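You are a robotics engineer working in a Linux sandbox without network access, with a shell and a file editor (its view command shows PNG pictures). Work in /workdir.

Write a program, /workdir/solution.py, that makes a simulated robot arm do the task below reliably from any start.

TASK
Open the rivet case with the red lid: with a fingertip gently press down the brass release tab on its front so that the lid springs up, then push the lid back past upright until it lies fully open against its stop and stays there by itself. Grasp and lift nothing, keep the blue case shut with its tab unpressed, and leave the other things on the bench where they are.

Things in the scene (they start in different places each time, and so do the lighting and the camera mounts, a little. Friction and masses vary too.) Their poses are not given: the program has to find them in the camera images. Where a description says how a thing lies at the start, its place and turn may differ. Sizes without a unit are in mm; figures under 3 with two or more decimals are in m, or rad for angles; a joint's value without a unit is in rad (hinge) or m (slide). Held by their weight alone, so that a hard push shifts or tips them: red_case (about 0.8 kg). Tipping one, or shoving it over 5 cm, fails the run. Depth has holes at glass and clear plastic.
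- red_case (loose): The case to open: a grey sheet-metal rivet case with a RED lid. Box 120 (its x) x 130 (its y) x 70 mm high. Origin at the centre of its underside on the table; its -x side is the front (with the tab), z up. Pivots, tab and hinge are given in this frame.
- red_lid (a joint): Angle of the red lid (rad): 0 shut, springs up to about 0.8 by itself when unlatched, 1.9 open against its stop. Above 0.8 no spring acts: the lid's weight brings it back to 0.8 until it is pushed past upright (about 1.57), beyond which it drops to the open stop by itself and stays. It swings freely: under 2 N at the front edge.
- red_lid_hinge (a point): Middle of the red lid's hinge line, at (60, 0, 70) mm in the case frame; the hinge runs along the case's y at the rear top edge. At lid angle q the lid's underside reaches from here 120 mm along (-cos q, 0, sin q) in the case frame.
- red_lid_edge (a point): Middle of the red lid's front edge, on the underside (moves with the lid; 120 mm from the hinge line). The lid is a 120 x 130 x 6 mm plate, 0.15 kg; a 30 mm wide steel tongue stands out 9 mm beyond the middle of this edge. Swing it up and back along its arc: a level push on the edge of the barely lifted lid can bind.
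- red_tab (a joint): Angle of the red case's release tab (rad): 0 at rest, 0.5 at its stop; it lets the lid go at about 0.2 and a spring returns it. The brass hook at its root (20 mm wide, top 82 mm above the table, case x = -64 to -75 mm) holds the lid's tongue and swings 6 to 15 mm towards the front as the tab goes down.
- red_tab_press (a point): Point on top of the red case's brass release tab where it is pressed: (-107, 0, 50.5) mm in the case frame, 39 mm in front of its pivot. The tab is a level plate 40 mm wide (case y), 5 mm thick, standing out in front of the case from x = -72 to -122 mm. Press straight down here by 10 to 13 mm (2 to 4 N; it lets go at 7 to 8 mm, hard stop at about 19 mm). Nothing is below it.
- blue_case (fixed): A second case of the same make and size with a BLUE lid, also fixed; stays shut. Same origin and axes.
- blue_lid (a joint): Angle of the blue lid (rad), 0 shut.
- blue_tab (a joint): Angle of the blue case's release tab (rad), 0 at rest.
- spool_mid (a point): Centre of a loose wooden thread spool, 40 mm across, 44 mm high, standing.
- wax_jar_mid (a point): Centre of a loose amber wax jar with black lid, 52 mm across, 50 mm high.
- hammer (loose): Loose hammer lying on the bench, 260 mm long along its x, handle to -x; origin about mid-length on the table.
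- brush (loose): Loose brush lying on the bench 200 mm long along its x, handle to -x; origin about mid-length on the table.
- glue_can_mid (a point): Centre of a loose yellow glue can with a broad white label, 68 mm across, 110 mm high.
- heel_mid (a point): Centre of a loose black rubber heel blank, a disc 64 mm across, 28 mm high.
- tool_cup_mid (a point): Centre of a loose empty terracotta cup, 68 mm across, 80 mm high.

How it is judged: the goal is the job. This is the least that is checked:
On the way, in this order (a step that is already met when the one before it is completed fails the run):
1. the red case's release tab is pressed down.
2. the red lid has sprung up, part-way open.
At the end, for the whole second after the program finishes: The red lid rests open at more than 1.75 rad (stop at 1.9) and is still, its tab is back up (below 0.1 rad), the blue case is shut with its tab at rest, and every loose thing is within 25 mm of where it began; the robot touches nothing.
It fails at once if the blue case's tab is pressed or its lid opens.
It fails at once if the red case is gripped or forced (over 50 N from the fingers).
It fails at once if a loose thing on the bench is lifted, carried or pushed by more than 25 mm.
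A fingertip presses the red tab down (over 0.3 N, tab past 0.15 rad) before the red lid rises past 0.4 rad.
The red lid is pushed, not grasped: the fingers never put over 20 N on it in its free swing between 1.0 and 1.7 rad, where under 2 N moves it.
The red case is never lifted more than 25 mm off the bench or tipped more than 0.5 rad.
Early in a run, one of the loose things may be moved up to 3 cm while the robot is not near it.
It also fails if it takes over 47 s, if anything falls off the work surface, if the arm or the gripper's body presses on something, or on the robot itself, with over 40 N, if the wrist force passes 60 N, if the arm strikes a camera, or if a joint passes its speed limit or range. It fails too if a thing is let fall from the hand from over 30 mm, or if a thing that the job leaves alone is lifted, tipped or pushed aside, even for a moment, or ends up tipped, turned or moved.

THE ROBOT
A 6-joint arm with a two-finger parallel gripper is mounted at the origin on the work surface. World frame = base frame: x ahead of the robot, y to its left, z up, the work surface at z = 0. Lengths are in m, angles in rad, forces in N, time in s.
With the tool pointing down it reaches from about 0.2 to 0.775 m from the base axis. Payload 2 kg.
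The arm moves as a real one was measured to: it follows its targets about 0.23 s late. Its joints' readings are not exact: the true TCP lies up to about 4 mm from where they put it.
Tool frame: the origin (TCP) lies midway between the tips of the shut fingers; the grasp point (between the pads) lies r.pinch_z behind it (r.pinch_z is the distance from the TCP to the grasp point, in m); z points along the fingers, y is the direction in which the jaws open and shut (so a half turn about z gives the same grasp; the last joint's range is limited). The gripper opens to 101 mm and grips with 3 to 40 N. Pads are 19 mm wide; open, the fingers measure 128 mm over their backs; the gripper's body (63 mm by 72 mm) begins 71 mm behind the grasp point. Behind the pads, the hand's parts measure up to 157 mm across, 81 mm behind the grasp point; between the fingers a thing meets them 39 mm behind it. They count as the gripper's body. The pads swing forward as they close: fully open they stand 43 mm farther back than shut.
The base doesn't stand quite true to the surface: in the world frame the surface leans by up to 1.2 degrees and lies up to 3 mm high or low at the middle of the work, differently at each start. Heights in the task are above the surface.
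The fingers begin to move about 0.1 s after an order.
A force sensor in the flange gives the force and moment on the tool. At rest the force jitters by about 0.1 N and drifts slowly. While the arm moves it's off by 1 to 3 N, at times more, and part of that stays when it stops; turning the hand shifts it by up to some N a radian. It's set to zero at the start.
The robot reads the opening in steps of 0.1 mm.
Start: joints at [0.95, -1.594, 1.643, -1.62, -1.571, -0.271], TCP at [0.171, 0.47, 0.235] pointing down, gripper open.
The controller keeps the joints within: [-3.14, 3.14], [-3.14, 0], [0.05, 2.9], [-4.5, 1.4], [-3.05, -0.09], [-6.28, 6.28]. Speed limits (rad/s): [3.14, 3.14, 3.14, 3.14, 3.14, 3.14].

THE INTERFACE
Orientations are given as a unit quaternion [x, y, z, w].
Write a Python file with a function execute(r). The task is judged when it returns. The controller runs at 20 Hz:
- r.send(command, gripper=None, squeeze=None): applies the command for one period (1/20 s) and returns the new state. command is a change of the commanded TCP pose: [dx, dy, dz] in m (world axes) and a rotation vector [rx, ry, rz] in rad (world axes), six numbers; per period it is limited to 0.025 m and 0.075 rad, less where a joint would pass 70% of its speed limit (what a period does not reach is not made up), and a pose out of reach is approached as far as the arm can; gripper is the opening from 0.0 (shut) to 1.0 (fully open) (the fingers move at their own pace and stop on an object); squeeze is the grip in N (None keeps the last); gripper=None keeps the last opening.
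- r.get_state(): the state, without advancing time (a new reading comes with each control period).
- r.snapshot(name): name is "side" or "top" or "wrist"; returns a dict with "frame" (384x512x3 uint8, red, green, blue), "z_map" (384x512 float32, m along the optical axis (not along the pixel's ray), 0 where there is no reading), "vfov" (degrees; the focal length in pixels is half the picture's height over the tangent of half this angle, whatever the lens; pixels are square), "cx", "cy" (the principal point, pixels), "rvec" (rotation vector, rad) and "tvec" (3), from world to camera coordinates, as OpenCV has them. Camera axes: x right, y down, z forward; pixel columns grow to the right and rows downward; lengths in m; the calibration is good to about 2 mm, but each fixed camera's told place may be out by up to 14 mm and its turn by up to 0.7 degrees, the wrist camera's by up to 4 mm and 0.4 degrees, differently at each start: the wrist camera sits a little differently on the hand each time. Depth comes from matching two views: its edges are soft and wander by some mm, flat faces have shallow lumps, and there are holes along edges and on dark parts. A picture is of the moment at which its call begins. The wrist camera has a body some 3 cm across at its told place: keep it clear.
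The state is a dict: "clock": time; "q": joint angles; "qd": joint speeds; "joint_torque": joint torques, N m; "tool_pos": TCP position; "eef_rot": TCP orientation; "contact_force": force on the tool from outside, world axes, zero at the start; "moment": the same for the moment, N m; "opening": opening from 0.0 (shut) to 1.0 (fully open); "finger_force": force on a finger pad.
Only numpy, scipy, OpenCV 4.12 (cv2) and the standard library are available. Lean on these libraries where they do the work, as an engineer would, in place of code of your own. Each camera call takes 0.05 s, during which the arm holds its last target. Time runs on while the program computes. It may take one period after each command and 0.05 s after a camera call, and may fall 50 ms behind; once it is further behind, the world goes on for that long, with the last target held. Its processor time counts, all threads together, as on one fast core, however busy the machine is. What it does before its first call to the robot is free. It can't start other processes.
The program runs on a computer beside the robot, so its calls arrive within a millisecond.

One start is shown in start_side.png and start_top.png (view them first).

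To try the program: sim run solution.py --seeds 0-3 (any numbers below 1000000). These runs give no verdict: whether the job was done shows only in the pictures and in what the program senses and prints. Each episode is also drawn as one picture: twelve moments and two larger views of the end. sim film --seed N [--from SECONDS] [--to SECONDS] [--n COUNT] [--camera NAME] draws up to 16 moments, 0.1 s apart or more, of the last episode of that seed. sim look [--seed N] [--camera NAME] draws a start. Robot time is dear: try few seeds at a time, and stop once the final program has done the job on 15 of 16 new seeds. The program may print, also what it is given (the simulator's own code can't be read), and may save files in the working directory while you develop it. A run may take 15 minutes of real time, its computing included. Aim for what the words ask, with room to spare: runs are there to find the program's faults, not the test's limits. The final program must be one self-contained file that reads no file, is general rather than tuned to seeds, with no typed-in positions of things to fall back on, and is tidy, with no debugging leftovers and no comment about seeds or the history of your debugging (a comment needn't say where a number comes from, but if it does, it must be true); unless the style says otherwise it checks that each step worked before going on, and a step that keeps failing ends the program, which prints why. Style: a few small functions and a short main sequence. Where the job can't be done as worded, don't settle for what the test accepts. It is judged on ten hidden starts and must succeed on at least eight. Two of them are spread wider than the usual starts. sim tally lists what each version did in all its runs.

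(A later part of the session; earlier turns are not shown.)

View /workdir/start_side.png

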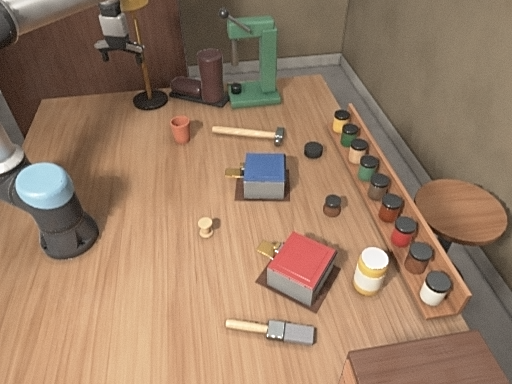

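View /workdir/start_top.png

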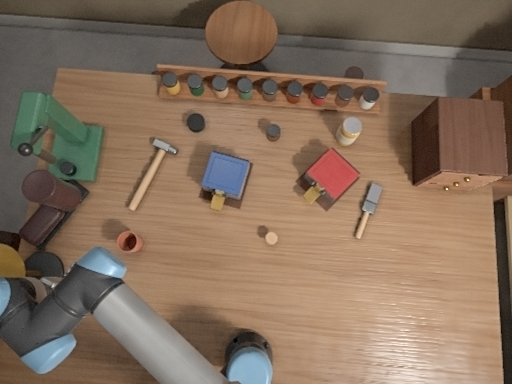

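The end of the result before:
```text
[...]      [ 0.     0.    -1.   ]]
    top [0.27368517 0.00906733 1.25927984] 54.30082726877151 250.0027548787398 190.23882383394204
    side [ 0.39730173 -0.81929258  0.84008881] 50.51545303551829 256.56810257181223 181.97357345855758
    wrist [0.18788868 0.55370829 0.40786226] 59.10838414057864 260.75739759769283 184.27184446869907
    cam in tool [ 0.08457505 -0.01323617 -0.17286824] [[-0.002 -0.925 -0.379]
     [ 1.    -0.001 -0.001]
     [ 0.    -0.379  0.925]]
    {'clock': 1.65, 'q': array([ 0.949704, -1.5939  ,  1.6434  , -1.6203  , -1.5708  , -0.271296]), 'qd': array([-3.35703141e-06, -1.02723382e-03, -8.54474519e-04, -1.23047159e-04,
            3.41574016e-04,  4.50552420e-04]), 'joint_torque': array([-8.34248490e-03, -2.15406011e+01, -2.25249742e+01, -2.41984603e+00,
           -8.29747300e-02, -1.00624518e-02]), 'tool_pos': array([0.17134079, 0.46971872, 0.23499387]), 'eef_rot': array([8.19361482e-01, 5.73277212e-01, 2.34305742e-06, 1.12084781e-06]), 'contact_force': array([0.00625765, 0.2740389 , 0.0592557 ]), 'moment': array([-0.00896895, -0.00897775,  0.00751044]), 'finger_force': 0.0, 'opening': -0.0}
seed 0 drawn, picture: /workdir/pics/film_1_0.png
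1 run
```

```bash
cd /workdir; cat > v.py <<'E'
import pickle,cv2,numpy as np
d=pickle.load(open('data/probe.pkl','rb'))
def dz(c,lo,hi): 
    z=c['z_map'];o=cv2.applyColorMap(np.clip((z-lo)/(hi-lo)*255,0,255).astype('uint8'),cv2.COLORMAP_TURBO);o[z==0]=0;return o
cv2.imwrite('m.png',np.vstack([np.hstack([d[n]['frame'][...,::-1] for n in('top','side','shut')]),np.hstack([dz(d['top'],1.05,1.35),dz(d['side'],.7,1.6),dz(d['shut'],.05,.5)])]))
E
python3 v.py
```

View /workdir/m.png

View /workdir/pics/film_1_0.png

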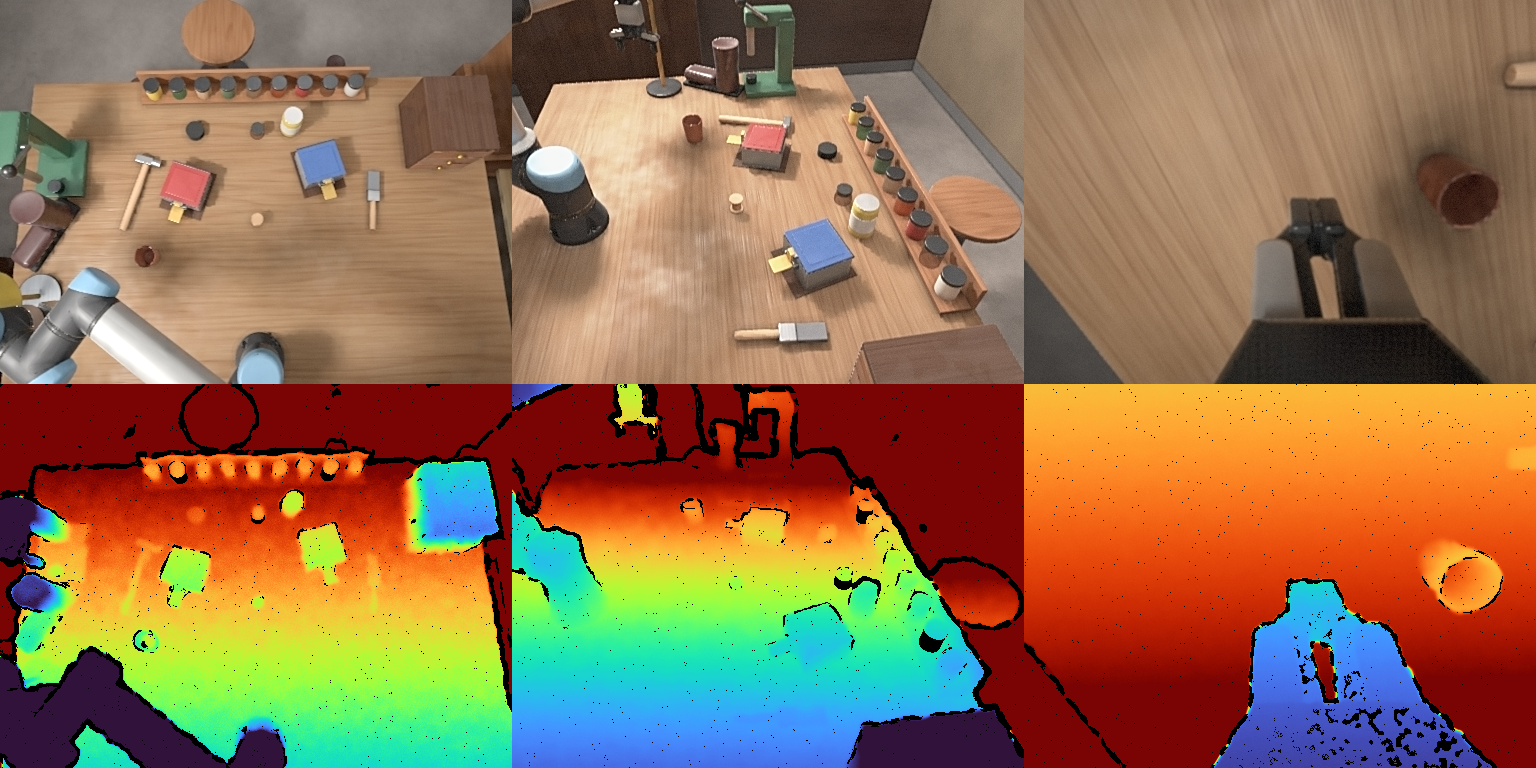

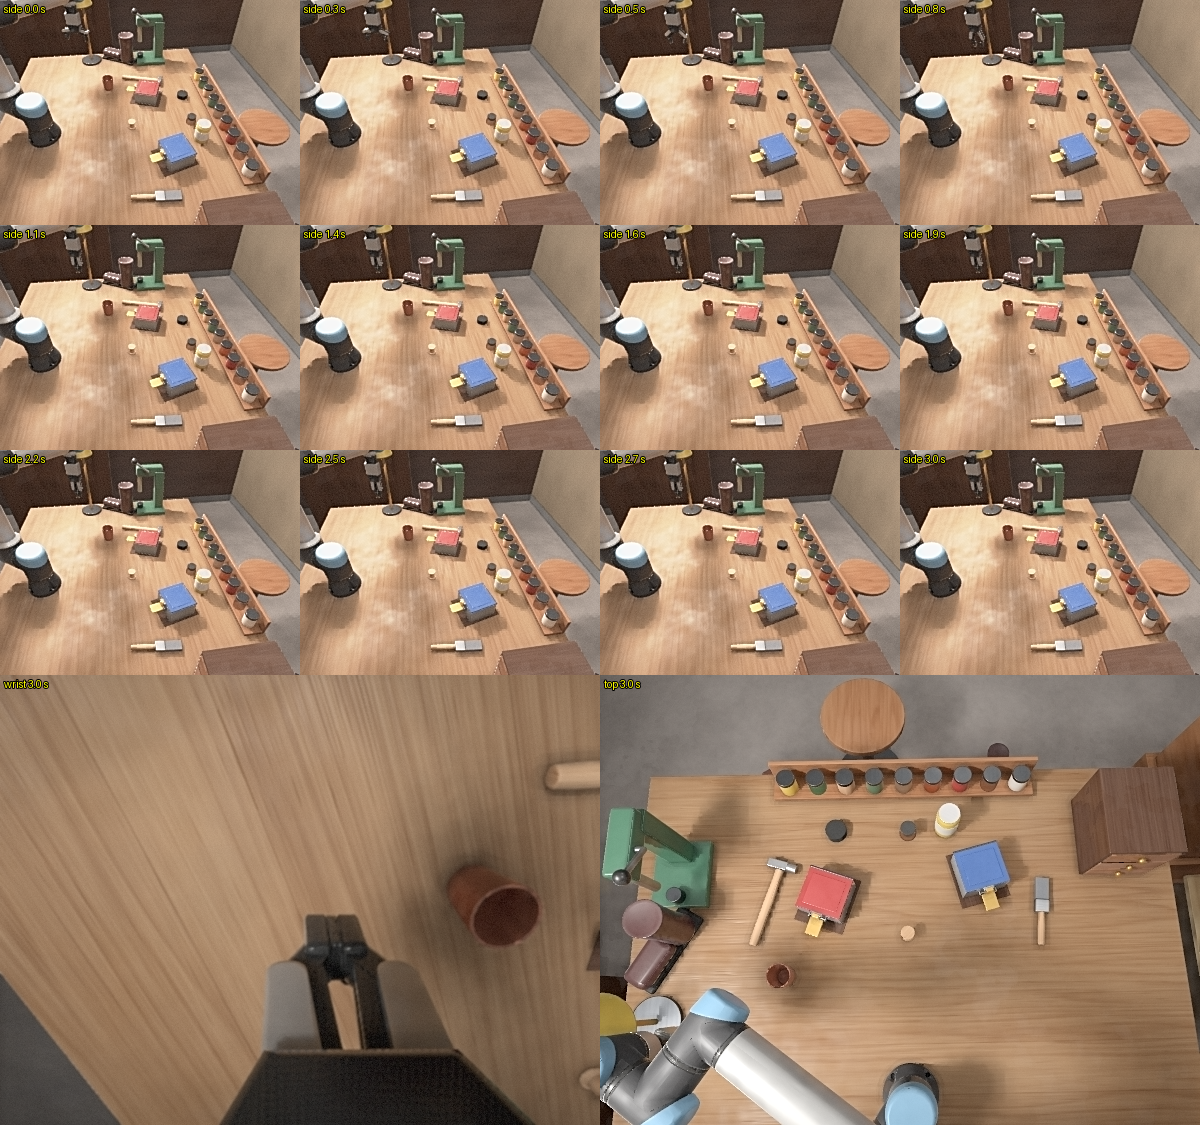

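```bash
cd /workdir; cat > solution.py <<'E'
"""Open the red rivet case: press its release tab, then swing the lid back onto its stop.

A case pose is (origin, rotation) of the case frame: -x is the front, z is up.
"""
import cv2
import numpy as np
from scipy.spatial.transform import Rotation

DT = 0.05

# The case, in its own frame.
LID_LENGTH, LID_WIDTH, LID_THICKNESS, LID_TOP = 0.120, 0.130, 0.006, 0.076
HINGE = np.array([0.060, 0.0, 0.070])
TAB_PRESS = np.array([-0.107, 0.0, 0.0505])

# The hand leans away from the lid, so that the lid springs up clear of it and of its camera.
TILT = 0.3
PAD_HALF_WIDTH = 0.0095
UP = np.array([0.0, 0.0, 1.0])

# TCP places for the wrist camera, in the case frame.
FAR_VIEW = np.array([-0.055, 0.0, 0.23])
NEAR_VIEW = np.array([-0.100, 0.0, 0.13])
END_VIEW = np.array([-0.020, 0.0, 0.23])

PRESS_GAP, PRESS_DEPTH, PRESS_STEP, PRESS_FORCE = 0.008, 0.018, 0.001, 7.0
PUSH_RADIUS, PUSH_END, PUSH_RATE, PUSH_FORCE = 0.108, 1.78, 0.4, 10.0
SPRUNG_ANGLE, OPEN_ANGLE = 0.5, 1.78
TRAVEL_FORCE = 20.0
TRIES = 3


class StepFailed(Exception):
    """A step could not be done; the message says why."""


# ---------------------------------------------------------------- seeing

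def look(r, camera):
    """Take a picture: the camera's place, and per pixel the world point (NaN if none) and HSV."""
    shot = r.snapshot(camera)
    height, width = shot["z_map"].shape
    focal = height / 2 / np.tan(np.radians(shot["vfov"]) / 2)
    rotation = Rotation.from_rotvec(np.ravel(shot["rvec"])).as_matrix()
    eye = -rotation.T @ np.ravel(shot["tvec"])
    v, u = np.mgrid[:height, :width]
    rays = np.dstack([(u - shot["cx"]) / focal, (v - shot["cy"]) / focal, np.ones(u.shape)]) @ rotation
    depth = np.where(shot["z_map"] > 0, shot["z_map"], np.nan)
    hue, saturation, value = cv2.split(cv2.cvtColor(shot["frame"], cv2.COLOR_RGB2HSV))
    return {
        "eye": eye,
        "rays": rays,
        "points": eye + rays * depth[..., None],
        "red": ((hue <= 6) | (hue >= 168)) & (saturation > 60) & (value > 30),
        "brass": (hue >= 16) & (hue <= 35) & (saturation > 50),
    }


def bench_plane(points):
    """Fit the bench top; returns its upward unit normal and its offset along that normal."""
    points = points[::6, ::6].reshape(-1, 3)
    points = points[np.abs(points[:, 2]) < 0.05]
    if len(points) < 100:
        raise StepFailed("the bench is not in view")
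    design = np.c_[points[:, :2], np.ones(len(points))]
    fit = np.array([0.0, 0.0, np.median(points[:, 2])])
    for band in (0.025, 0.012, 0.006, 0.004):
        near = np.abs(design @ fit - points[:, 2]) < band
        fit = np.linalg.lstsq(design[near], points[near, 2], rcond=None)[0]
    normal = np.array([-fit[0], -fit[1], 1.0])
    return normal / np.linalg.norm(normal), fit[2] / np.linalg.norm(normal)


def in_case_frame(case, points):
    origin, rotation = case
    return (points - origin) @ rotation.as_matrix()


def tab_area(view, case):
    """Area of brass seen where this case pose would have its tab."""
    points = view["points"][view["brass"]]
    x, y, z = in_case_frame(case, points).T
    on_tab = (np.abs(x + 0.100) < 0.026) & (np.abs(y) < 0.024) & (np.abs(z - TAB_PRESS[2]) < 0.013)
    pixel = np.linalg.norm(view["rays"][0, 1] - view["rays"][0, 0])
    return np.sum((pixel * np.linalg.norm(points[on_tab] - view["eye"], axis=1)) ** 2)


def poses_of_lid(view, blob, normal):
    """Case poses that fit a red blob, one for each of its sides that could be the front edge."""
    level = np.nanmedian(view["points"][blob] @ normal)
    rays = view["rays"][blob]
    lid = view["eye"] + rays * ((level - view["eye"] @ normal) / (rays @ normal))[:, None]
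    turn = np.radians(cv2.minAreaRect(lid[:, :2].astype(np.float32))[2])
    lean = Rotation.align_vectors([normal], [UP])[0]
    for quarter in range(4):
        rotation = lean * Rotation.from_euler("z", turn + quarter * np.pi / 2)
        low, high = np.percentile(lid @ rotation.as_matrix()[:, :2], [0.5, 99.5], axis=0)
        length, width = high - low
        # From close by, the rear of the lid is out of the picture.
        if abs(width - LID_WIDTH) < 0.02 and 0.5 * LID_LENGTH < length < LID_LENGTH + 0.02:
            yield rotation.apply([low[0] + LID_LENGTH / 2, (low[1] + high[1]) / 2, level - LID_TOP]), rotation


def find_case(view):
    """Pose of the shut red case: a red plate at lid height with a brass tab before it, or None."""
    normal, offset = bench_plane(view["points"])
    height = view["points"] @ normal - offset
    at_lid_height = np.abs(height - LID_TOP) < 0.02
    mask = view["red"] & (at_lid_height | np.isnan(height))
    mask = cv2.morphologyEx(mask.astype(np.uint8), cv2.MORPH_CLOSE, np.ones((3, 3), np.uint8))
    mask = cv2.morphologyEx(mask, cv2.MORPH_OPEN, np.ones((5, 5), np.uint8))
    _, labels = cv2.connectedComponents(mask)
    sizes = np.bincount(labels[at_lid_height & (labels > 0)])
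    poses = [pose for label in np.flatnonzero(sizes > 400)
             for pose in poses_of_lid(view, labels == label, normal)]
    areas = [tab_area(view, pose) for pose in poses]
    return poses[np.argmax(areas)] if poses and max(areas) > 4e-4 else None


def lid_angle(r, case):
    """Angle of the red lid as the wrist camera sees it, NaN if it is out of sight."""
    view = look(r, "wrist")
    x, y, z = (in_case_frame(case, view["points"][view["red"]]) - HINGE).T
    angle, radius = np.arctan2(z, -x), np.hypot(x, z)
    on_lid = (np.abs(y) < 0.055) & (radius > 0.05) & (radius < LID_LENGTH) & (angle > -0.15) & (angle < 2.15)
    if on_lid.sum() < 200:
        return np.nan
    seen = np.median(angle[on_lid])
    eye = in_case_frame(case, view["eye"]) - HINGE
    sees_top_face = np.arctan2(eye[2], -eye[0]) > seen
    return seen - sees_top_face * LID_THICKNESS / np.median(radius[on_lid])


# ---------------------------------------------------------------- moving

def hand_rotation(case):
    """Fingers down and leaning forward by TILT, the camera on the lid's side."""
    return case[1] * Rotation.from_euler("y", -TILT) * Rotation.from_euler("x", np.pi)


def tip_corner(side):
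    """Offset from the TCP, in the case frame, of the fingertip's front (+1) or rear (-1) corner."""
    return side * PAD_HALF_WIDTH * np.array([np.cos(TILT), 0.0, np.sin(TILT)])


def settle(r):
    """Wait until the arm has caught up with its target."""
    for count in range(30):
        state = r.send(np.zeros(6))
        if count >= 5 and np.abs(state["qd"]).max() < 0.01:
            break
    return state


def eased(duration):
    """Fractions from 0 to 1, one per period, that start and end at rest."""
    return (1 - np.cos(np.linspace(0, np.pi, int(max(duration, 0.4) / DT) + 1))) / 2


def follow(r, commands, force_limit):
    """Send the commands and settle; returns False if it stopped early on meeting force_limit."""
    rest = r.get_state()["contact_force"]
    for command in commands:
        if np.linalg.norm(r.send(command)["contact_force"] - rest) > force_limit:
            settle(r)
            return False
    settle(r)
    return True


def move(r, case, place, speed=0.12):
    """Move the TCP in a straight line to a place in the case frame."""
    goal = case[0] + case[1].apply(place)
    for _ in range(TRIES):
        state = r.get_state()
        shift = goal - state["tool_pos"]
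        turn = (hand_rotation(case) * Rotation.from_quat(state["eef_rot"]).inv()).as_rotvec()
        if np.linalg.norm(shift) < 0.0015 and np.linalg.norm(turn) < 0.02:
            return
        steps = np.diff(eased(max(np.linalg.norm(shift) / speed, np.linalg.norm(turn) / 0.7)))
        if not follow(r, np.outer(steps, np.r_[shift, turn]), TRAVEL_FORCE):
            raise StepFailed("the hand met something on its way")
    raise StepFailed(f"the arm cannot reach {goal.round(3)}")


def set_fingers(r, opening):
    for _ in range(60):
        if abs(r.send(np.zeros(6), gripper=opening, squeeze=10)["opening"] - opening) < 0.01:
            return
    raise StepFailed("the fingers are blocked")


# ---------------------------------------------------------------- steps

def spot_case(r, cameras):
    for camera in cameras * TRIES:
        case = find_case(look(r, camera))
        if case is not None:
            return case
    raise StepFailed(f"the shut red case is not seen by the {' or '.join(cameras)} camera")


def line_up(r, case):
    """Hover over the tab until the case is seen where it is expected; returns its pose."""
    for _ in range(TRIES):
        move(r, case, NEAR_VIEW)
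        expected, case = case, spot_case(r, ["wrist"])
        if np.linalg.norm(case[0] - expected[0]) < 0.008:
            return case
    raise StepFailed("the red case is seen in a new place at every look")


def press_tab(r, case):
    """Press slowly down on the tab until the lid leaves its seat, then lift off."""
    above = TAB_PRESS - tip_corner(-1) + PRESS_GAP * UP
    move(r, case, above)
    rest = r.get_state()["contact_force"]
    down = np.r_[case[1].apply(-PRESS_STEP * UP), np.zeros(3)]
    for _ in range(round((PRESS_GAP + PRESS_DEPTH) / PRESS_STEP)):
        force = np.linalg.norm(r.send(down)["contact_force"] - rest)
        if force > PRESS_FORCE or not lid_angle(r, case) < 0.15:
            break
    settle(r)
    move(r, case, NEAR_VIEW)


def unlatch(r, case):
    """Release the lid; returns the case's pose and the angle to which the lid sprang."""
    for _ in range(TRIES):
        case = line_up(r, case)
        set_fingers(r, 0.0)
        press_tab(r, case)
        angle = lid_angle(r, case)
        if angle > SPRUNG_ANGLE:
            return case, angle
        if not angle < 0.15:
            raise StepFailed(f"the lid is neither shut nor sprung up (angle {angle:.2f})")
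        set_fingers(r, 1.0)
    raise StepFailed("pressing the tab does not release the lid")


def on_arc(angle):
    """TCP place that puts the fingertip's front corner just inside the lid's edge at this angle."""
    return HINGE + PUSH_RADIUS * np.array([-np.cos(angle), 0.0, np.sin(angle)]) - tip_corner(+1)


def push_lid(r, case, angle):
    """Come in under the lid's edge, carry it along its arc past upright, and draw back."""
    start = min(angle, 1.5) - 0.35
    move(r, case, on_arc(start) - [0.05, 0.0, 0.0])
    move(r, case, on_arc(start))
    angles = start + (PUSH_END - start) * eased((PUSH_END - start) / PUSH_RATE)
    shifts = np.diff(case[1].apply([on_arc(a) for a in angles]), axis=0)
    if follow(r, np.c_[shifts, np.zeros_like(shifts)], PUSH_FORCE):
        move(r, case, END_VIEW)
    else:
        move(r, case, in_case_frame(case, r.get_state()["tool_pos"]) - [0.05, 0.0, 0.0])
        move(r, case, FAR_VIEW)


def lay_open(r, case, angle):
    """Push the lid until it is seen resting on its open stop; returns its angle."""
    for _ in range(TRIES):
        push_lid(r, case, angle)
        angle = lid_angle(r, case)
        if angle > OPEN_ANGLE:
            return angle
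        if not angle > SPRUNG_ANGLE:
            raise StepFailed(f"the lid is not seen open after the push (angle {angle:.2f})")
        move(r, case, FAR_VIEW - [0.06, 0.0, 0.0])
    raise StepFailed(f"the lid does not stay open (angle {angle:.2f})")


def execute(r):
    try:
        case = spot_case(r, ["top", "side"])
        move(r, case, FAR_VIEW, speed=0.22)
        case = spot_case(r, ["wrist"])
        case, angle = unlatch(r, case)
        print(f"The lid sprang up to {angle:.2f} rad.")
        angle = lay_open(r, case, angle)
        print(f"The lid rests open at {angle:.2f} rad.")
    except StepFailed as reason:
        print(f"Stopped: {reason}.")
E
cat > tail.py <<'E'

import pickle, time
_exec=execute
class W:
    def __init__(s,r): s.r=r; s.log=[]; s.shots=[]; s.pinch_z=r.pinch_z; s.ev=[]
    def send(s,*a,**k):
        st=s.r.send(*a,**k); s.log.append(st); return st
    def get_state(s): return s.r.get_state()
    def snapshot(s,n):
        st=s.r.get_state(); c=s.r.snapshot(n); s.shots.append((n,st,c)); return c
def execute(r):
    w=W(r); g=globals()
    def wrap(n,fmt):
        f=g[n]
        def h(*a,**k):
            t=r.get_state()['clock']; o=f(*a,**k); w.ev.append((n,t,r.get_state()['clock'],fmt(o))); return o
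        g[n]=h
    wrap('find_case',lambda o: None if o is None else np.r_[o[0],o[1].as_euler('xyz')])
    wrap('lid_angle',lambda o:o); wrap('press_tab',lambda o:o); wrap('push_lid',lambda o:o)
    try: _exec(w)
    finally:
        c=[e[3] for e in w.ev if e[0]=='find_case']
        for x in c: print(None if x is None else x.round(4))
        name=f'data/run_{time.time():.0f}_{abs(c[0][1])*1e4 if c and c[0] is not None else 0:.0f}.pkl'; print(name)
        pickle.dump((w.log,w.shots,w.ev),open(name,'wb'))
E
cat > t.py <<'E'
import pickle,numpy as np,solution as S
d=pickle.load(open('data/probe.pkl','rb'))
class F:
    def snapshot(s,n): return d[n]
for n in('top','side'):
    v=S.look(F(),n);c=S.find_case(v);print(c[0],c[1].as_euler('xyz'),S.tab_area(v,c))
E
python3 t.py && cat solution.py tail.py > dev.py && sim run dev.py --seeds 0
```

```text
[0.54768159 0.22650118 0.01781307] [ 0.01159219  0.00814858 -0.32131535] 0.0015957049529546248
[0.53496278 0.22447208 0.0033836 ] [ 0.01335275  0.01437658 -0.33214761] 0.0007569108269046062
seed 0: ran (18.15 s, 0.25 s of it while the program computed)
  peaks (forces smoothed over 0.04 s; joint_speed as a share of its limit): {'wrist_N': 2.71, 'joint_speed': 0.19}
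  printed:
    The lid sprang up to 0.79 rad.
    The lid rests open at 1.90 rad.
    [ 0.5477  0.2265  0.0178  0.0116  0.0081 -0.3213]
    [ 0.5431  0.2321  0.007   0.0191  0.0044 -0.3354]
    [ 0.5424  0.2314  0.0071  0.0195  0.0038 -0.3378]
    data/run_1799220811_2265.pkl
seed 0 drawn, picture: /workdir/pics/film_2_0.png
1 run
```

```bash
cd /workdir; cat > a.py <<'E'
import pickle,sys,numpy as np,cv2
from scipy.spatial.transform import Rotation as R
import solution as S
log,shots,ev=pickle.load(open(sys.argv[1],'rb'))
c=[e[3] for e in ev if e[0]=='find_case' and e[3] is not None][-1]; case=(c[:3],R.from_euler('xyz',c[3:]))
for e in ev:
    if e[0] in('press_tab','push_lid'):
        print(e)
        L=[s for s in log if e[1]<=s['clock']<=e[2]]
        for s in L[::3]:
            la=[x[3] for x in ev if x[0]=='lid_angle' and abs(x[1]-s['clock'])<.03]
            print(round(s['clock'],2),(S.in_case_frame(case,s['tool_pos'])*1e3).round(1),case[1].inv().apply(s['contact_force']).round(1),s['q'][2].round(2),np.round(la,2))
for n,s,cc in shots[1:4]+shots[-1:]:
    Rc=R.from_rotvec(np.ravel(cc['rvec'])).as_matrix(); p=-Rc.T@np.ravel(cc['tvec']);print(R.from_quat(s['eef_rot']).inv().apply(p-s['tool_pos']))
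I=[shots[i][2]['frame'][...,::-1] for i in(1,2,3,-3,-2,-1)]
cv2.imwrite('m.png',np.vstack([np.hstack(I[:3]),np.hstack(I[3:])]))
E
python3 a.py data/run_*_2265.pkl; sim film --seed 0 --from 7 --to 16.5 --n 16 --camera side
```

View /workdir/m.png

View /workdir/pics/film_2_0.png

```text
('press_tab', 5.4, 10.05, None)
5.4 [-99.2   0.7 130. ] [ 5.5 -4.1  1.4] 2.02 []
5.55 [-99.1   0.7 129.5] [ 5.7 -4.2  2.8] 2.02 []
5.7 [-98.8   0.8 121.3] [ 5.7 -4.5  3. ] 2.04 []
5.85 [-98.2   0.8 101.1] [ 6.1 -4.5  1.7] 2.07 []
6.0 [-98.    0.4  78.7] [ 6.6 -2.9  2.1] 2.11 []
6.15 [-98.    0.1  66.7] [ 5.6 -4.   1.7] 2.12 []
6.3 [-97.9   0.   62.9] [ 5.4 -4.6  1.7] 2.13 []
6.45 [-97.9   0.   61.7] [ 5.6 -3.9  1.8] 2.13 []
6.65 [-97.9   0.   61.2] [ 5.7 -4.1  1.7] 2.13 [0.]
6.95 [-97.9   0.   58.7] [ 5.3 -4.   2.2] 2.14 [0.]
7.25 [-97.9   0.   55.8] [ 5.4 -3.9  1.3] 2.14 [0.]
7.55 [-97.9   0.   52.8] [ 5.9 -3.8  1.9] 2.14 [0.]
7.85 [-97.9   0.   49.9] [ 5.  -4.3  3.5] 2.15 [0.]
8.15 [-97.9   0.   46.9] [ 4.8 -4.5  3.7] 2.15 [0.]
8.45 [-97.7   0.   44. ] [ 5.8 -4.7  4.3] 2.16 [0.24]
8.65 [-97.6   0.   42.3] [ 7.2 -5.3  3.8] 2.16 []
8.8 [-97.6   0.   41.8] [ 7.1 -4.6  4.2] 2.16 []
8.95 [-97.6  -0.   42.1] [ 6.1 -5.   3.6] 2.16 []
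9.1 [-98.1  -0.   48.6] [ 5.  -4.3  1.7] 2.15 []
9.25 [-98.4   0.1  66.5] [ 5.8 -4.2  1.2] 2.12 []
9.4 [-98.8   0.4  91.5] [ 4.5 -4.9  2.7] 2.09 []
9.55 [-99.4   0.4 113.4] [ 6.  -4.   1.3] 2.05 []
9.7 [-99.9   0.2 124.5] [ 5.8 -4.2  1.5] 2.03 []
9.85 [-1.002e+02  1.000e-01  1.281e+02] [ 5.9 -4.   1.9] 2.03 []
10.0 [-100.3   -0.   129.1] [ 5.8 -4.3  1.4] 2.03 []
('push_lid', 10.1, 16.8, None)
10.15 [-100.3   -0.   129.4] [ 5.7 -4.2  1.4] 2.03 []
10.3 [-100.1    0.   128.6] [ 5.9 -4.5  2.2] 2.03 []
10.45 [-99.1   0.  123.8] [ 5.2 -3.6  1.4] 2.04 []
10.6 [-97.8  -0.  117.6] [ 6.3 -4.1  2. ] 2.04 []
10.75 [-9.720e+01 -1.000e-01  1.145e+02] [ 5.3 -4.4  2.2] 2.05 []
10.9 [-97.   -0.  113.6] [ 5.7 -3.9  2.2] 2.05 []
11.05 [-96.8  -0.  113.3] [ 5.6 -3.9  2. ] 2.05 []
11.2 [-9.080e+01  1.000e-01  1.132e+02] [ 3.4 -3.7  0.9] 2.04 []
11.35 [-72.5   0.3 113.2] [ 4.8 -4.6  1.9] 2.02 []
11.5 [-56.1   0.2 112.9] [ 5.8 -4.3 -0.2] 2.0 []
11.65 [-49.5   0.  112.8] [ 5.6 -4.   2.3] 1.99 []
11.8 [-47.6   0.  112.8] [ 5.7 -4.   1.8] 1.98 []
11.95 [-47.    0.  112.9] [ 5.9 -4.1  1.1] 1.98 []
12.1 [-46.6  -0.  113.3] [ 5.6 -4.3  1.1] 1.98 []
12.25 [-45.9  -0.  114.7] [ 5.4 -3.5  1.3] 1.98 []
12.4 [-44.5   0.  117.3] [ 4.6 -4.1  1.1] 1.97 []
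12.55 [-42.5   0.  120.9] [ 5.3 -3.6  1.8] 1.96 []
12.7 [-39.6   0.  125.5] [ 5.5 -4.7  1.2] 1.95 []
12.85 [-35.8   0.  130.9] [ 5.  -4.3  1.5] 1.94 []
13.0 [-31.1   0.  136.8] [ 5.9 -4.7  1.4] 1.92 []
13.15 [-2.540e+01  1.000e-01  1.429e+02] [ 5.9 -4.3  0.6] 1.9 []
13.3 [-1.87e+01  1.00e-01  1.49e+02] [ 5.8 -4.3  0. ] 1.88 []
13.45 [-1.110e+01  1.000e-01  1.549e+02] [ 4.3 -3.3  1.9] 1.86 []
13.6 [-2.700e+00  1.000e-01  1.602e+02] [ 4.9 -4.1  0.3] 1.83 []
13.75 [6.300e+00 1.000e-01 1.648e+02] [ 4.8 -3.8  1.3] 1.81 []
13.9 [1.550e+01 1.000e-01 1.686e+02] [ 4.5 -4.7  1.5] 1.79 []
14.05 [2.490e+01 1.000e-01 1.714e+02] [ 4.2 -3.6  1.6] 1.77 []
14.2 [3.390e+01 1.000e-01 1.733e+02] [ 5.  -3.8  1.8] 1.75 []
14.35 [4.250e+01 1.000e-01 1.744e+02] [ 5.3 -4.   1.7] 1.73 []
14.5 [5.030e+01 1.000e-01 1.748e+02] [ 5.2 -3.4  2.2] 1.71 []
14.65 [ 57.2   0.  174.6] [ 5.2 -4.5  1.6] 1.7 []
14.8 [ 62.9   0.  174.2] [ 5.4 -4.3  1.9] 1.69 []
14.95 [ 67.4   0.  173.6] [ 5.2 -4.4  1.3] 1.68 []
15.1 [ 70.6  -0.  173.1] [ 5.2 -3.6  2.1] 1.68 []
15.25 [ 72.4  -0.  172.8] [ 5.3 -4.   1.9] 1.67 []
15.4 [ 73.1   0.  172.6] [ 5.3 -4.3  1.7] 1.67 []
15.55 [ 73.3  -0.  172.6] [ 5.4 -4.7  1.4] 1.67 []
15.7 [ 7.09e+01 -1.00e-01  1.74e+02] [ 6.2 -4.   1.5] 1.67 []
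15.85 [ 61.1  -0.  180. ] [ 6.5 -3.8  1. ] 1.68 []
16.0 [ 43.5   0.2 191.1] [ 6.  -4.1  2.3] 1.69 []
16.15 [ 21.8   0.4 204.6] [ 6.7 -3.8  0.5] 1.71 []
16.3 [  1.6   0.4 217.2] [ 6.3 -5.1  1.2] 1.71 []
16.45 [-11.9   0.3 225.5] [ 4.9 -4.9  1.7] 1.72 []
16.6 [-1.740e+01  1.000e-01  2.287e+02] [ 5.6 -4.3  1.7] 1.72 []
16.75 [-1.910e+01  1.000e-01  2.296e+02] [ 5.4 -3.9  1.4] 1.72 []
[ 0.08457415 -0.01324019 -0.17286571]
[ 0.08457159 -0.0132433  -0.17286708]
[ 0.08457202 -0.01324025 -0.17286699]
[ 0.08457751 -0.01323686 -0.17286595]
picture: /workdir/pics/part_0_0.png
```

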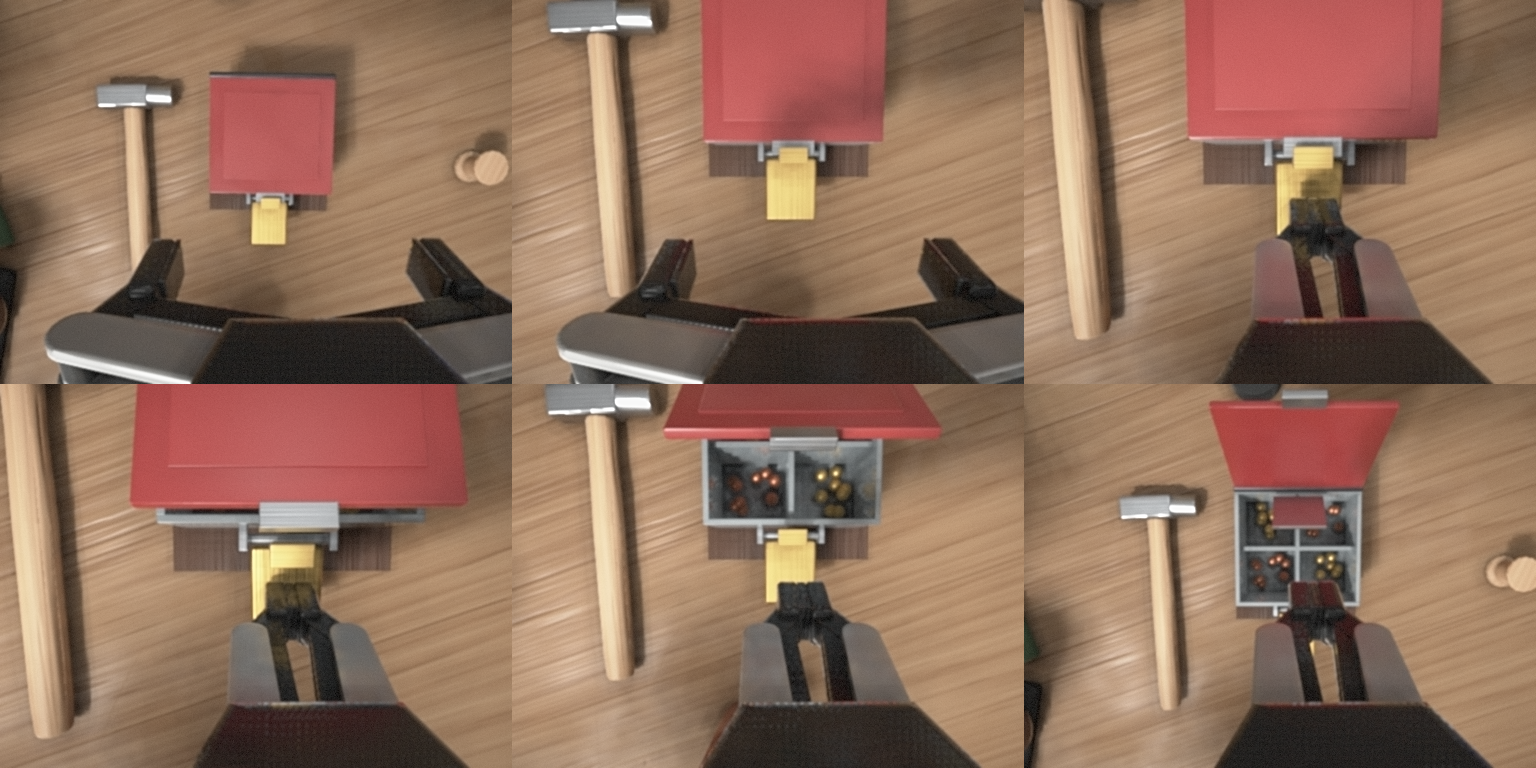

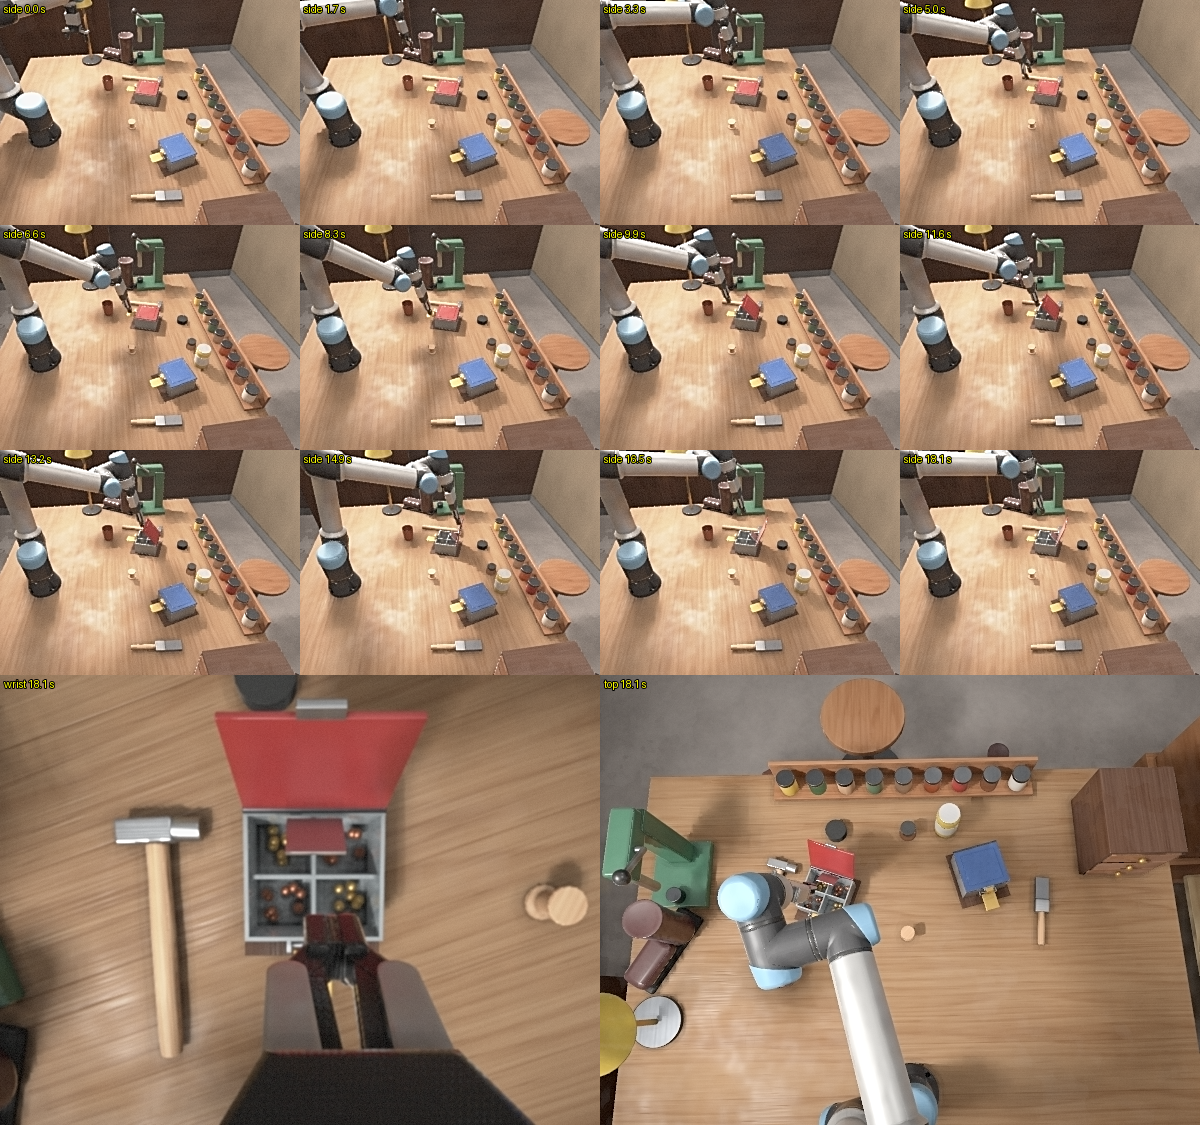

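View /workdir/pics/part_0_0.png

```bash
cd /workdir; sed -i 's/(radius > 0.05)/(radius > 0.06)/' solution.py; cat solution.py tail.py > dev.py && sim run dev.py --seeds 1-5
```

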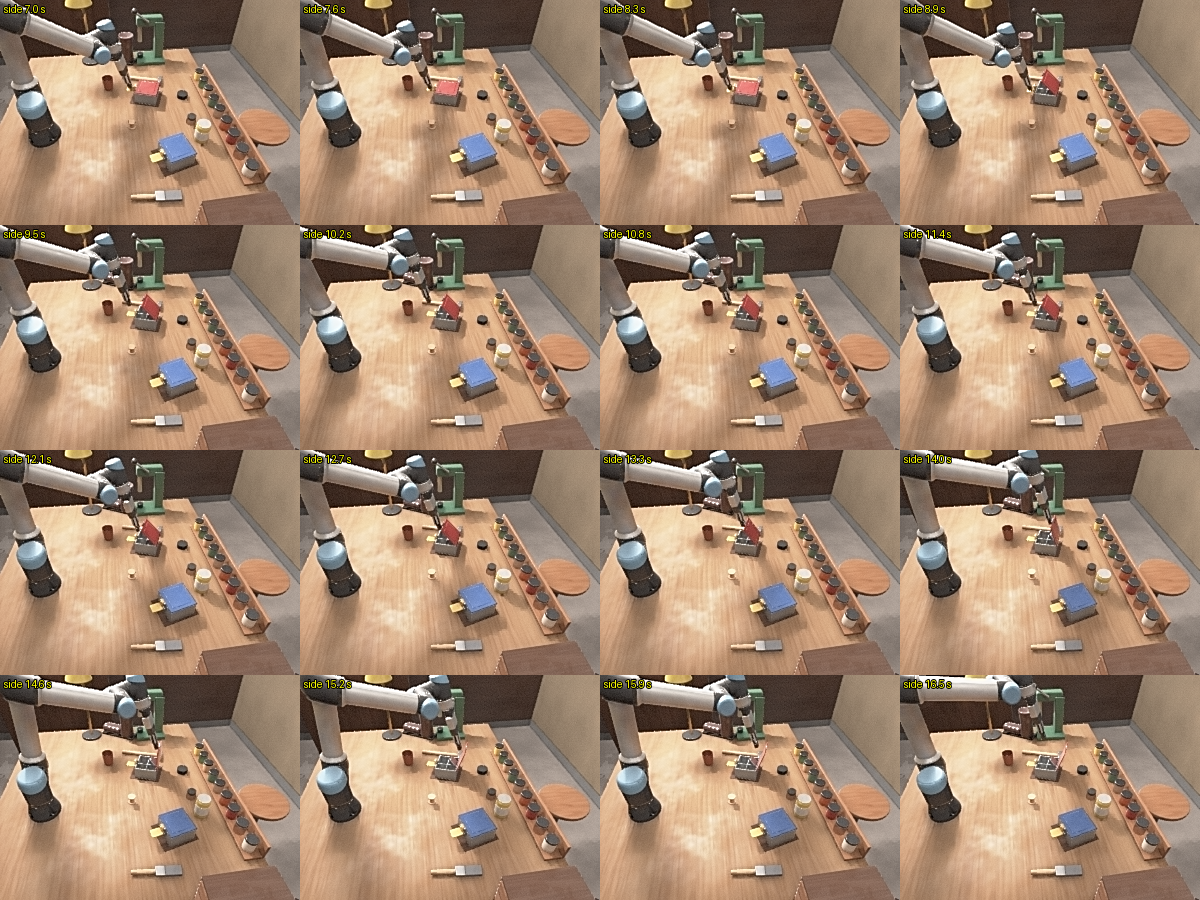

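```text
seed 1: ran (19.67 s, 0.92 s of it while the program computed)
  peaks (forces smoothed over 0.04 s; joint_speed as a share of its limit): {'wrist_N': 2.62, 'joint_speed': 0.31}
  printed:
    The lid sprang up to 0.79 rad.
    The lid rests open at 1.91 rad.
    [ 0.6195 -0.1448 -0.0155  0.0148  0.0155  0.3246]
    [ 0.6298 -0.1639 -0.0007  0.0053  0.0169  0.3213]
    [ 6.301e-01 -1.649e-01 -6.000e-04  5.000e-03  1.700e-02  3.190e-01]
    data/run_1799220936_1448.pkl
seed 2: ran (18.57 s, 1.32 s of it while the program computed)
  peaks (forces smoothed over 0.04 s; joint_speed as a share of its limit): {'wrist_N': 2.56, 'joint_speed': 0.23}
  printed:
    The lid sprang up to 0.80 rad.
    The lid rests open at 1.91 rad.
    [ 0.5423  0.2447  0.0115  0.0139 -0.0107  0.1869]
    [ 0.5334  0.2442  0.0012  0.0125 -0.0079  0.1866]
    [ 0.5329  0.2437  0.0021  0.0124 -0.0079  0.1841]
    data/run_1799220943_2447.pkl
seed 3: ran (20.09 s, 1.19 s of it while the program computed)
  peaks (forces smoothed over 0.04 s; joint_speed as a share of its limit): {'wrist_N': 2.79, 'joint_speed': 0.37}
  printed:
    The lid sprang up to 0.79 rad.
    The lid rests open at 1.91 rad.
    [ 0.5071 -0.1906  0.0025  0.0028 -0.0175 -0.26  ]
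    [ 0.511  -0.1824 -0.      0.0146 -0.0172 -0.2589]
    [ 5.097e-01 -1.827e-01  1.000e-04  1.500e-02 -1.780e-02 -2.614e-01]
    data/run_1799220935_1906.pkl
seed 4: ran (18.77 s, 0.92 s of it while the program computed)
  peaks (forces smoothed over 0.04 s; joint_speed as a share of its limit): {'wrist_N': 2.77, 'joint_speed': 0.23}
  printed:
    The lid sprang up to 0.78 rad.
    The lid rests open at 1.89 rad.
    [ 0.6337  0.0533 -0.014  -0.0045  0.0156 -0.1186]
    [ 0.6484  0.0544  0.0025 -0.0029  0.0121 -0.1183]
    [ 0.6479  0.0545  0.002  -0.0021  0.0115 -0.1184]
    data/run_1799220938_533.pkl
seed 5: ran (18.45 s)
  peaks (forces smoothed over 0.04 s; joint_speed as a share of its limit): {'wrist_N': 2.79, 'joint_speed': 0.31}
  printed:
    The lid sprang up to 0.79 rad.
    The lid rests open at 1.91 rad.
    [ 0.6011 -0.1697 -0.0141  0.0172  0.0024 -0.1069]
    [ 0.611  -0.1726 -0.0057  0.0178  0.0008 -0.0948]
    [ 0.6103 -0.1731 -0.005   0.018   0.0014 -0.0969]
    data/run_1799220978_1697.pkl
seed 1 drawn, picture: /workdir/pics/film_7_1.png
seed 2 drawn, picture: /workdir/pics/film_7_2.png
seed 3 drawn, picture: /workdir/pics/film_7_3.png
seed 4 drawn, picture: /workdir/pics/film_7_4.png
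seed 5 drawn, picture: /workdir/pics/film_7_5.png
5 run
```

```bash
cd /workdir; cat > s.py <<'E'
import pickle,sys,numpy as np,cv2,time
from scipy.spatial.transform import Rotation as R
import solution as S
T=[]
class F:
    def __init__(s,c): s.c=c
    def snapshot(s,n): return s.c
for fn in sys.argv[1:]:
    log,shots,ev=pickle.load(open(fn,'rb'))
    c=[e[3] for e in ev if e[0]=='find_case' and e[3] is not None][-1]; case=(c[:3],R.from_euler('xyz',c[3:]))
    o=fn[-12:]
    for e in ev:
        L=[s for s in log if e[1]<=s['clock']<=e[2]]
        if e[0]=='press_tab':
            z=np.array([S.in_case_frame(case,s['tool_pos'])[2] for s in L])*1e3-53.3
            la=[x for x in ev if x[0]=='lid_angle' and e[1]<x[1]<e[2]]
            f=np.array([s['contact_force'] for s in L]); t=np.array([s['clock'] for s in L]); i0=np.argmin(abs(t-la[0][1]))-1
            i1=np.argmin(abs(t-la[-1][1]))
            o+=f' release {z[i1]:.1f} low {z.min():.1f} maxF {np.linalg.norm(f[i0:i1]-f[i0],axis=1).max():.1f} last {la[-1][3]:.2f} n{len(la)}'
        if e[0]=='push_lid':
            f=np.array([s['contact_force'] for s in L]); o+=f' pushF {np.linalg.norm(f-f[0],axis=1).max():.1f}'
    o+=f" elbow {max(s['q'][2] for s in log):.2f}"
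    for n,st,sh in shots[:3]:
        t0=time.process_time(); v=S.look(F(sh),n); t1=time.process_time(); cs=S.find_case(v)
        if cs is None: o+=' None'; continue
        p=S.in_case_frame(cs,v['points']); m=(abs(p[...,0])<.05)&(abs(p[...,1])<.055)&(p[...,2]>.06)&(p[...,2]<.1)
        hsv=cv2.cvtColor(sh['frame'],cv2.COLOR_RGB2HSV).astype(int); h=(hsv[m][:,0]+90)%180-90
        mt=(abs(p[...,0]+.102)<.012)&(abs(p[...,1])<.012)&(p[...,2]>.035)
        o+=f"\n    {n} tab {S.tab_area(v,cs)*1e6:.0f} red {v['red'][m].mean():.2f} h {np.percentile(h,[2,98])} s {np.percentile(hsv[m][:,1],2)} | tab hsv {np.median(hsv[mt],axis=0)} z {np.median(p[mt][:,2])*1e3:.1f} t {t1-t0:.3f}"
    print(o)
    T.append(np.hstack([cv2.resize(shots[i][2]['frame'][...,::-1],(256,192),interpolation=cv2.INTER_AREA) for i in(1,-3,-1)]))
if len(T)%2:T.append(T[0]*0)
cv2.imwrite('m.png',np.vstack([np.hstack(T[i:i+2]) for i in range(0,len(T),2)]))
E
python3 s.py data/run_*.pkl
```

View /workdir/m.png

```text
811_2265.pkl release -9.3 low -11.5 maxF 2.9 last 0.24 n20 pushF 2.4 elbow 2.16
    top tab 1596 red 1.00 h [1. 1.] s 120.0 | tab hsv [ 20. 118. 255.] z 47.0 t 0.542
    wrist tab 1588 red 1.00 h [0. 1.] s 121.0 | tab hsv [ 23. 110. 238.] z 49.6 t 0.203
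    wrist tab 1770 red 1.00 h [0. 1.] s 123.0 | tab hsv [ 23. 111. 237.] z 49.5 t 0.329
935_1906.pkl release -10.4 low -12.5 maxF 2.4 last 0.36 n21 pushF 3.0 elbow 2.46
    top tab 1442 red 1.00 h [1. 1.] s 123.0 | tab hsv [ 19. 128. 192.] z 46.1 t 0.339
    wrist tab 1643 red 1.00 h [0. 1.] s 121.0 | tab hsv [ 19. 124. 194.] z 49.7 t 0.167
    wrist tab 1709 red 1.00 h [0. 1.] s 121.0 | tab hsv [ 19. 124. 188.] z 49.7 t 0.014
936_1448.pkl release -8.3 low -10.6 maxF 2.1 last 0.19 n19 pushF 2.5 elbow 2.04
    top tab 1640 red 1.00 h [1. 1.] s 116.0 | tab hsv [ 18. 129. 202.] z 52.2 t 0.011
    wrist tab 1604 red 1.00 h [0. 1.] s 94.0 | tab hsv [ 17. 124. 200.] z 49.8 t 0.012
    wrist tab 1736 red 1.00 h [0. 1.] s 105.0 | tab hsv [ 17. 124. 212.] z 49.3 t 0.013
0938_533.pkl release -7.3 low -9.4 maxF 2.7 last 0.26 n18 pushF 3.6 elbow 2.15
    top tab 1487 red 1.00 h [0. 1.] s 133.0 | tab hsv [ 19. 128. 208.] z 50.4 t 0.015
    wrist tab 1646 red 1.00 h [0. 1.] s 114.0 | tab hsv [ 19. 122. 184.] z 51.0 t 0.016
    wrist tab 1737 red 1.00 h [0. 1.] s 114.0 | tab hsv [ 19. 123. 190.] z 50.6 t 0.013
943_2447.pkl release -6.4 low -8.5 maxF 2.3 last 0.24 n17 pushF 2.6 elbow 2.33
    top tab 1371 red 1.00 h [0. 1.] s 112.0 | tab hsv [ 19. 122. 242.] z 50.4 t 0.013
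    wrist tab 1589 red 1.00 h [0. 1.] s 123.0 | tab hsv [ 19. 125. 216.] z 49.5 t 0.013
    wrist tab 1736 red 1.00 h [0. 1.] s 115.0 | tab hsv [ 20. 123. 222.] z 49.1 t 0.012
978_1697.pkl release -5.3 low -7.5 maxF 2.6 last 0.22 n16 pushF 2.3 elbow 2.21
    top tab 1079 red 1.00 h [0. 1.] s 124.0 | tab hsv [ 20. 128. 194.] z 42.4 t 0.014
    wrist tab 1672 red 1.00 h [0. 1.] s 118.0 | tab hsv [ 21. 121. 228.] z 49.3 t 0.012
    wrist tab 1791 red 1.00 h [0. 1.] s 118.0 | tab hsv [18. 96. 64.] z 224.8 t 0.011
```

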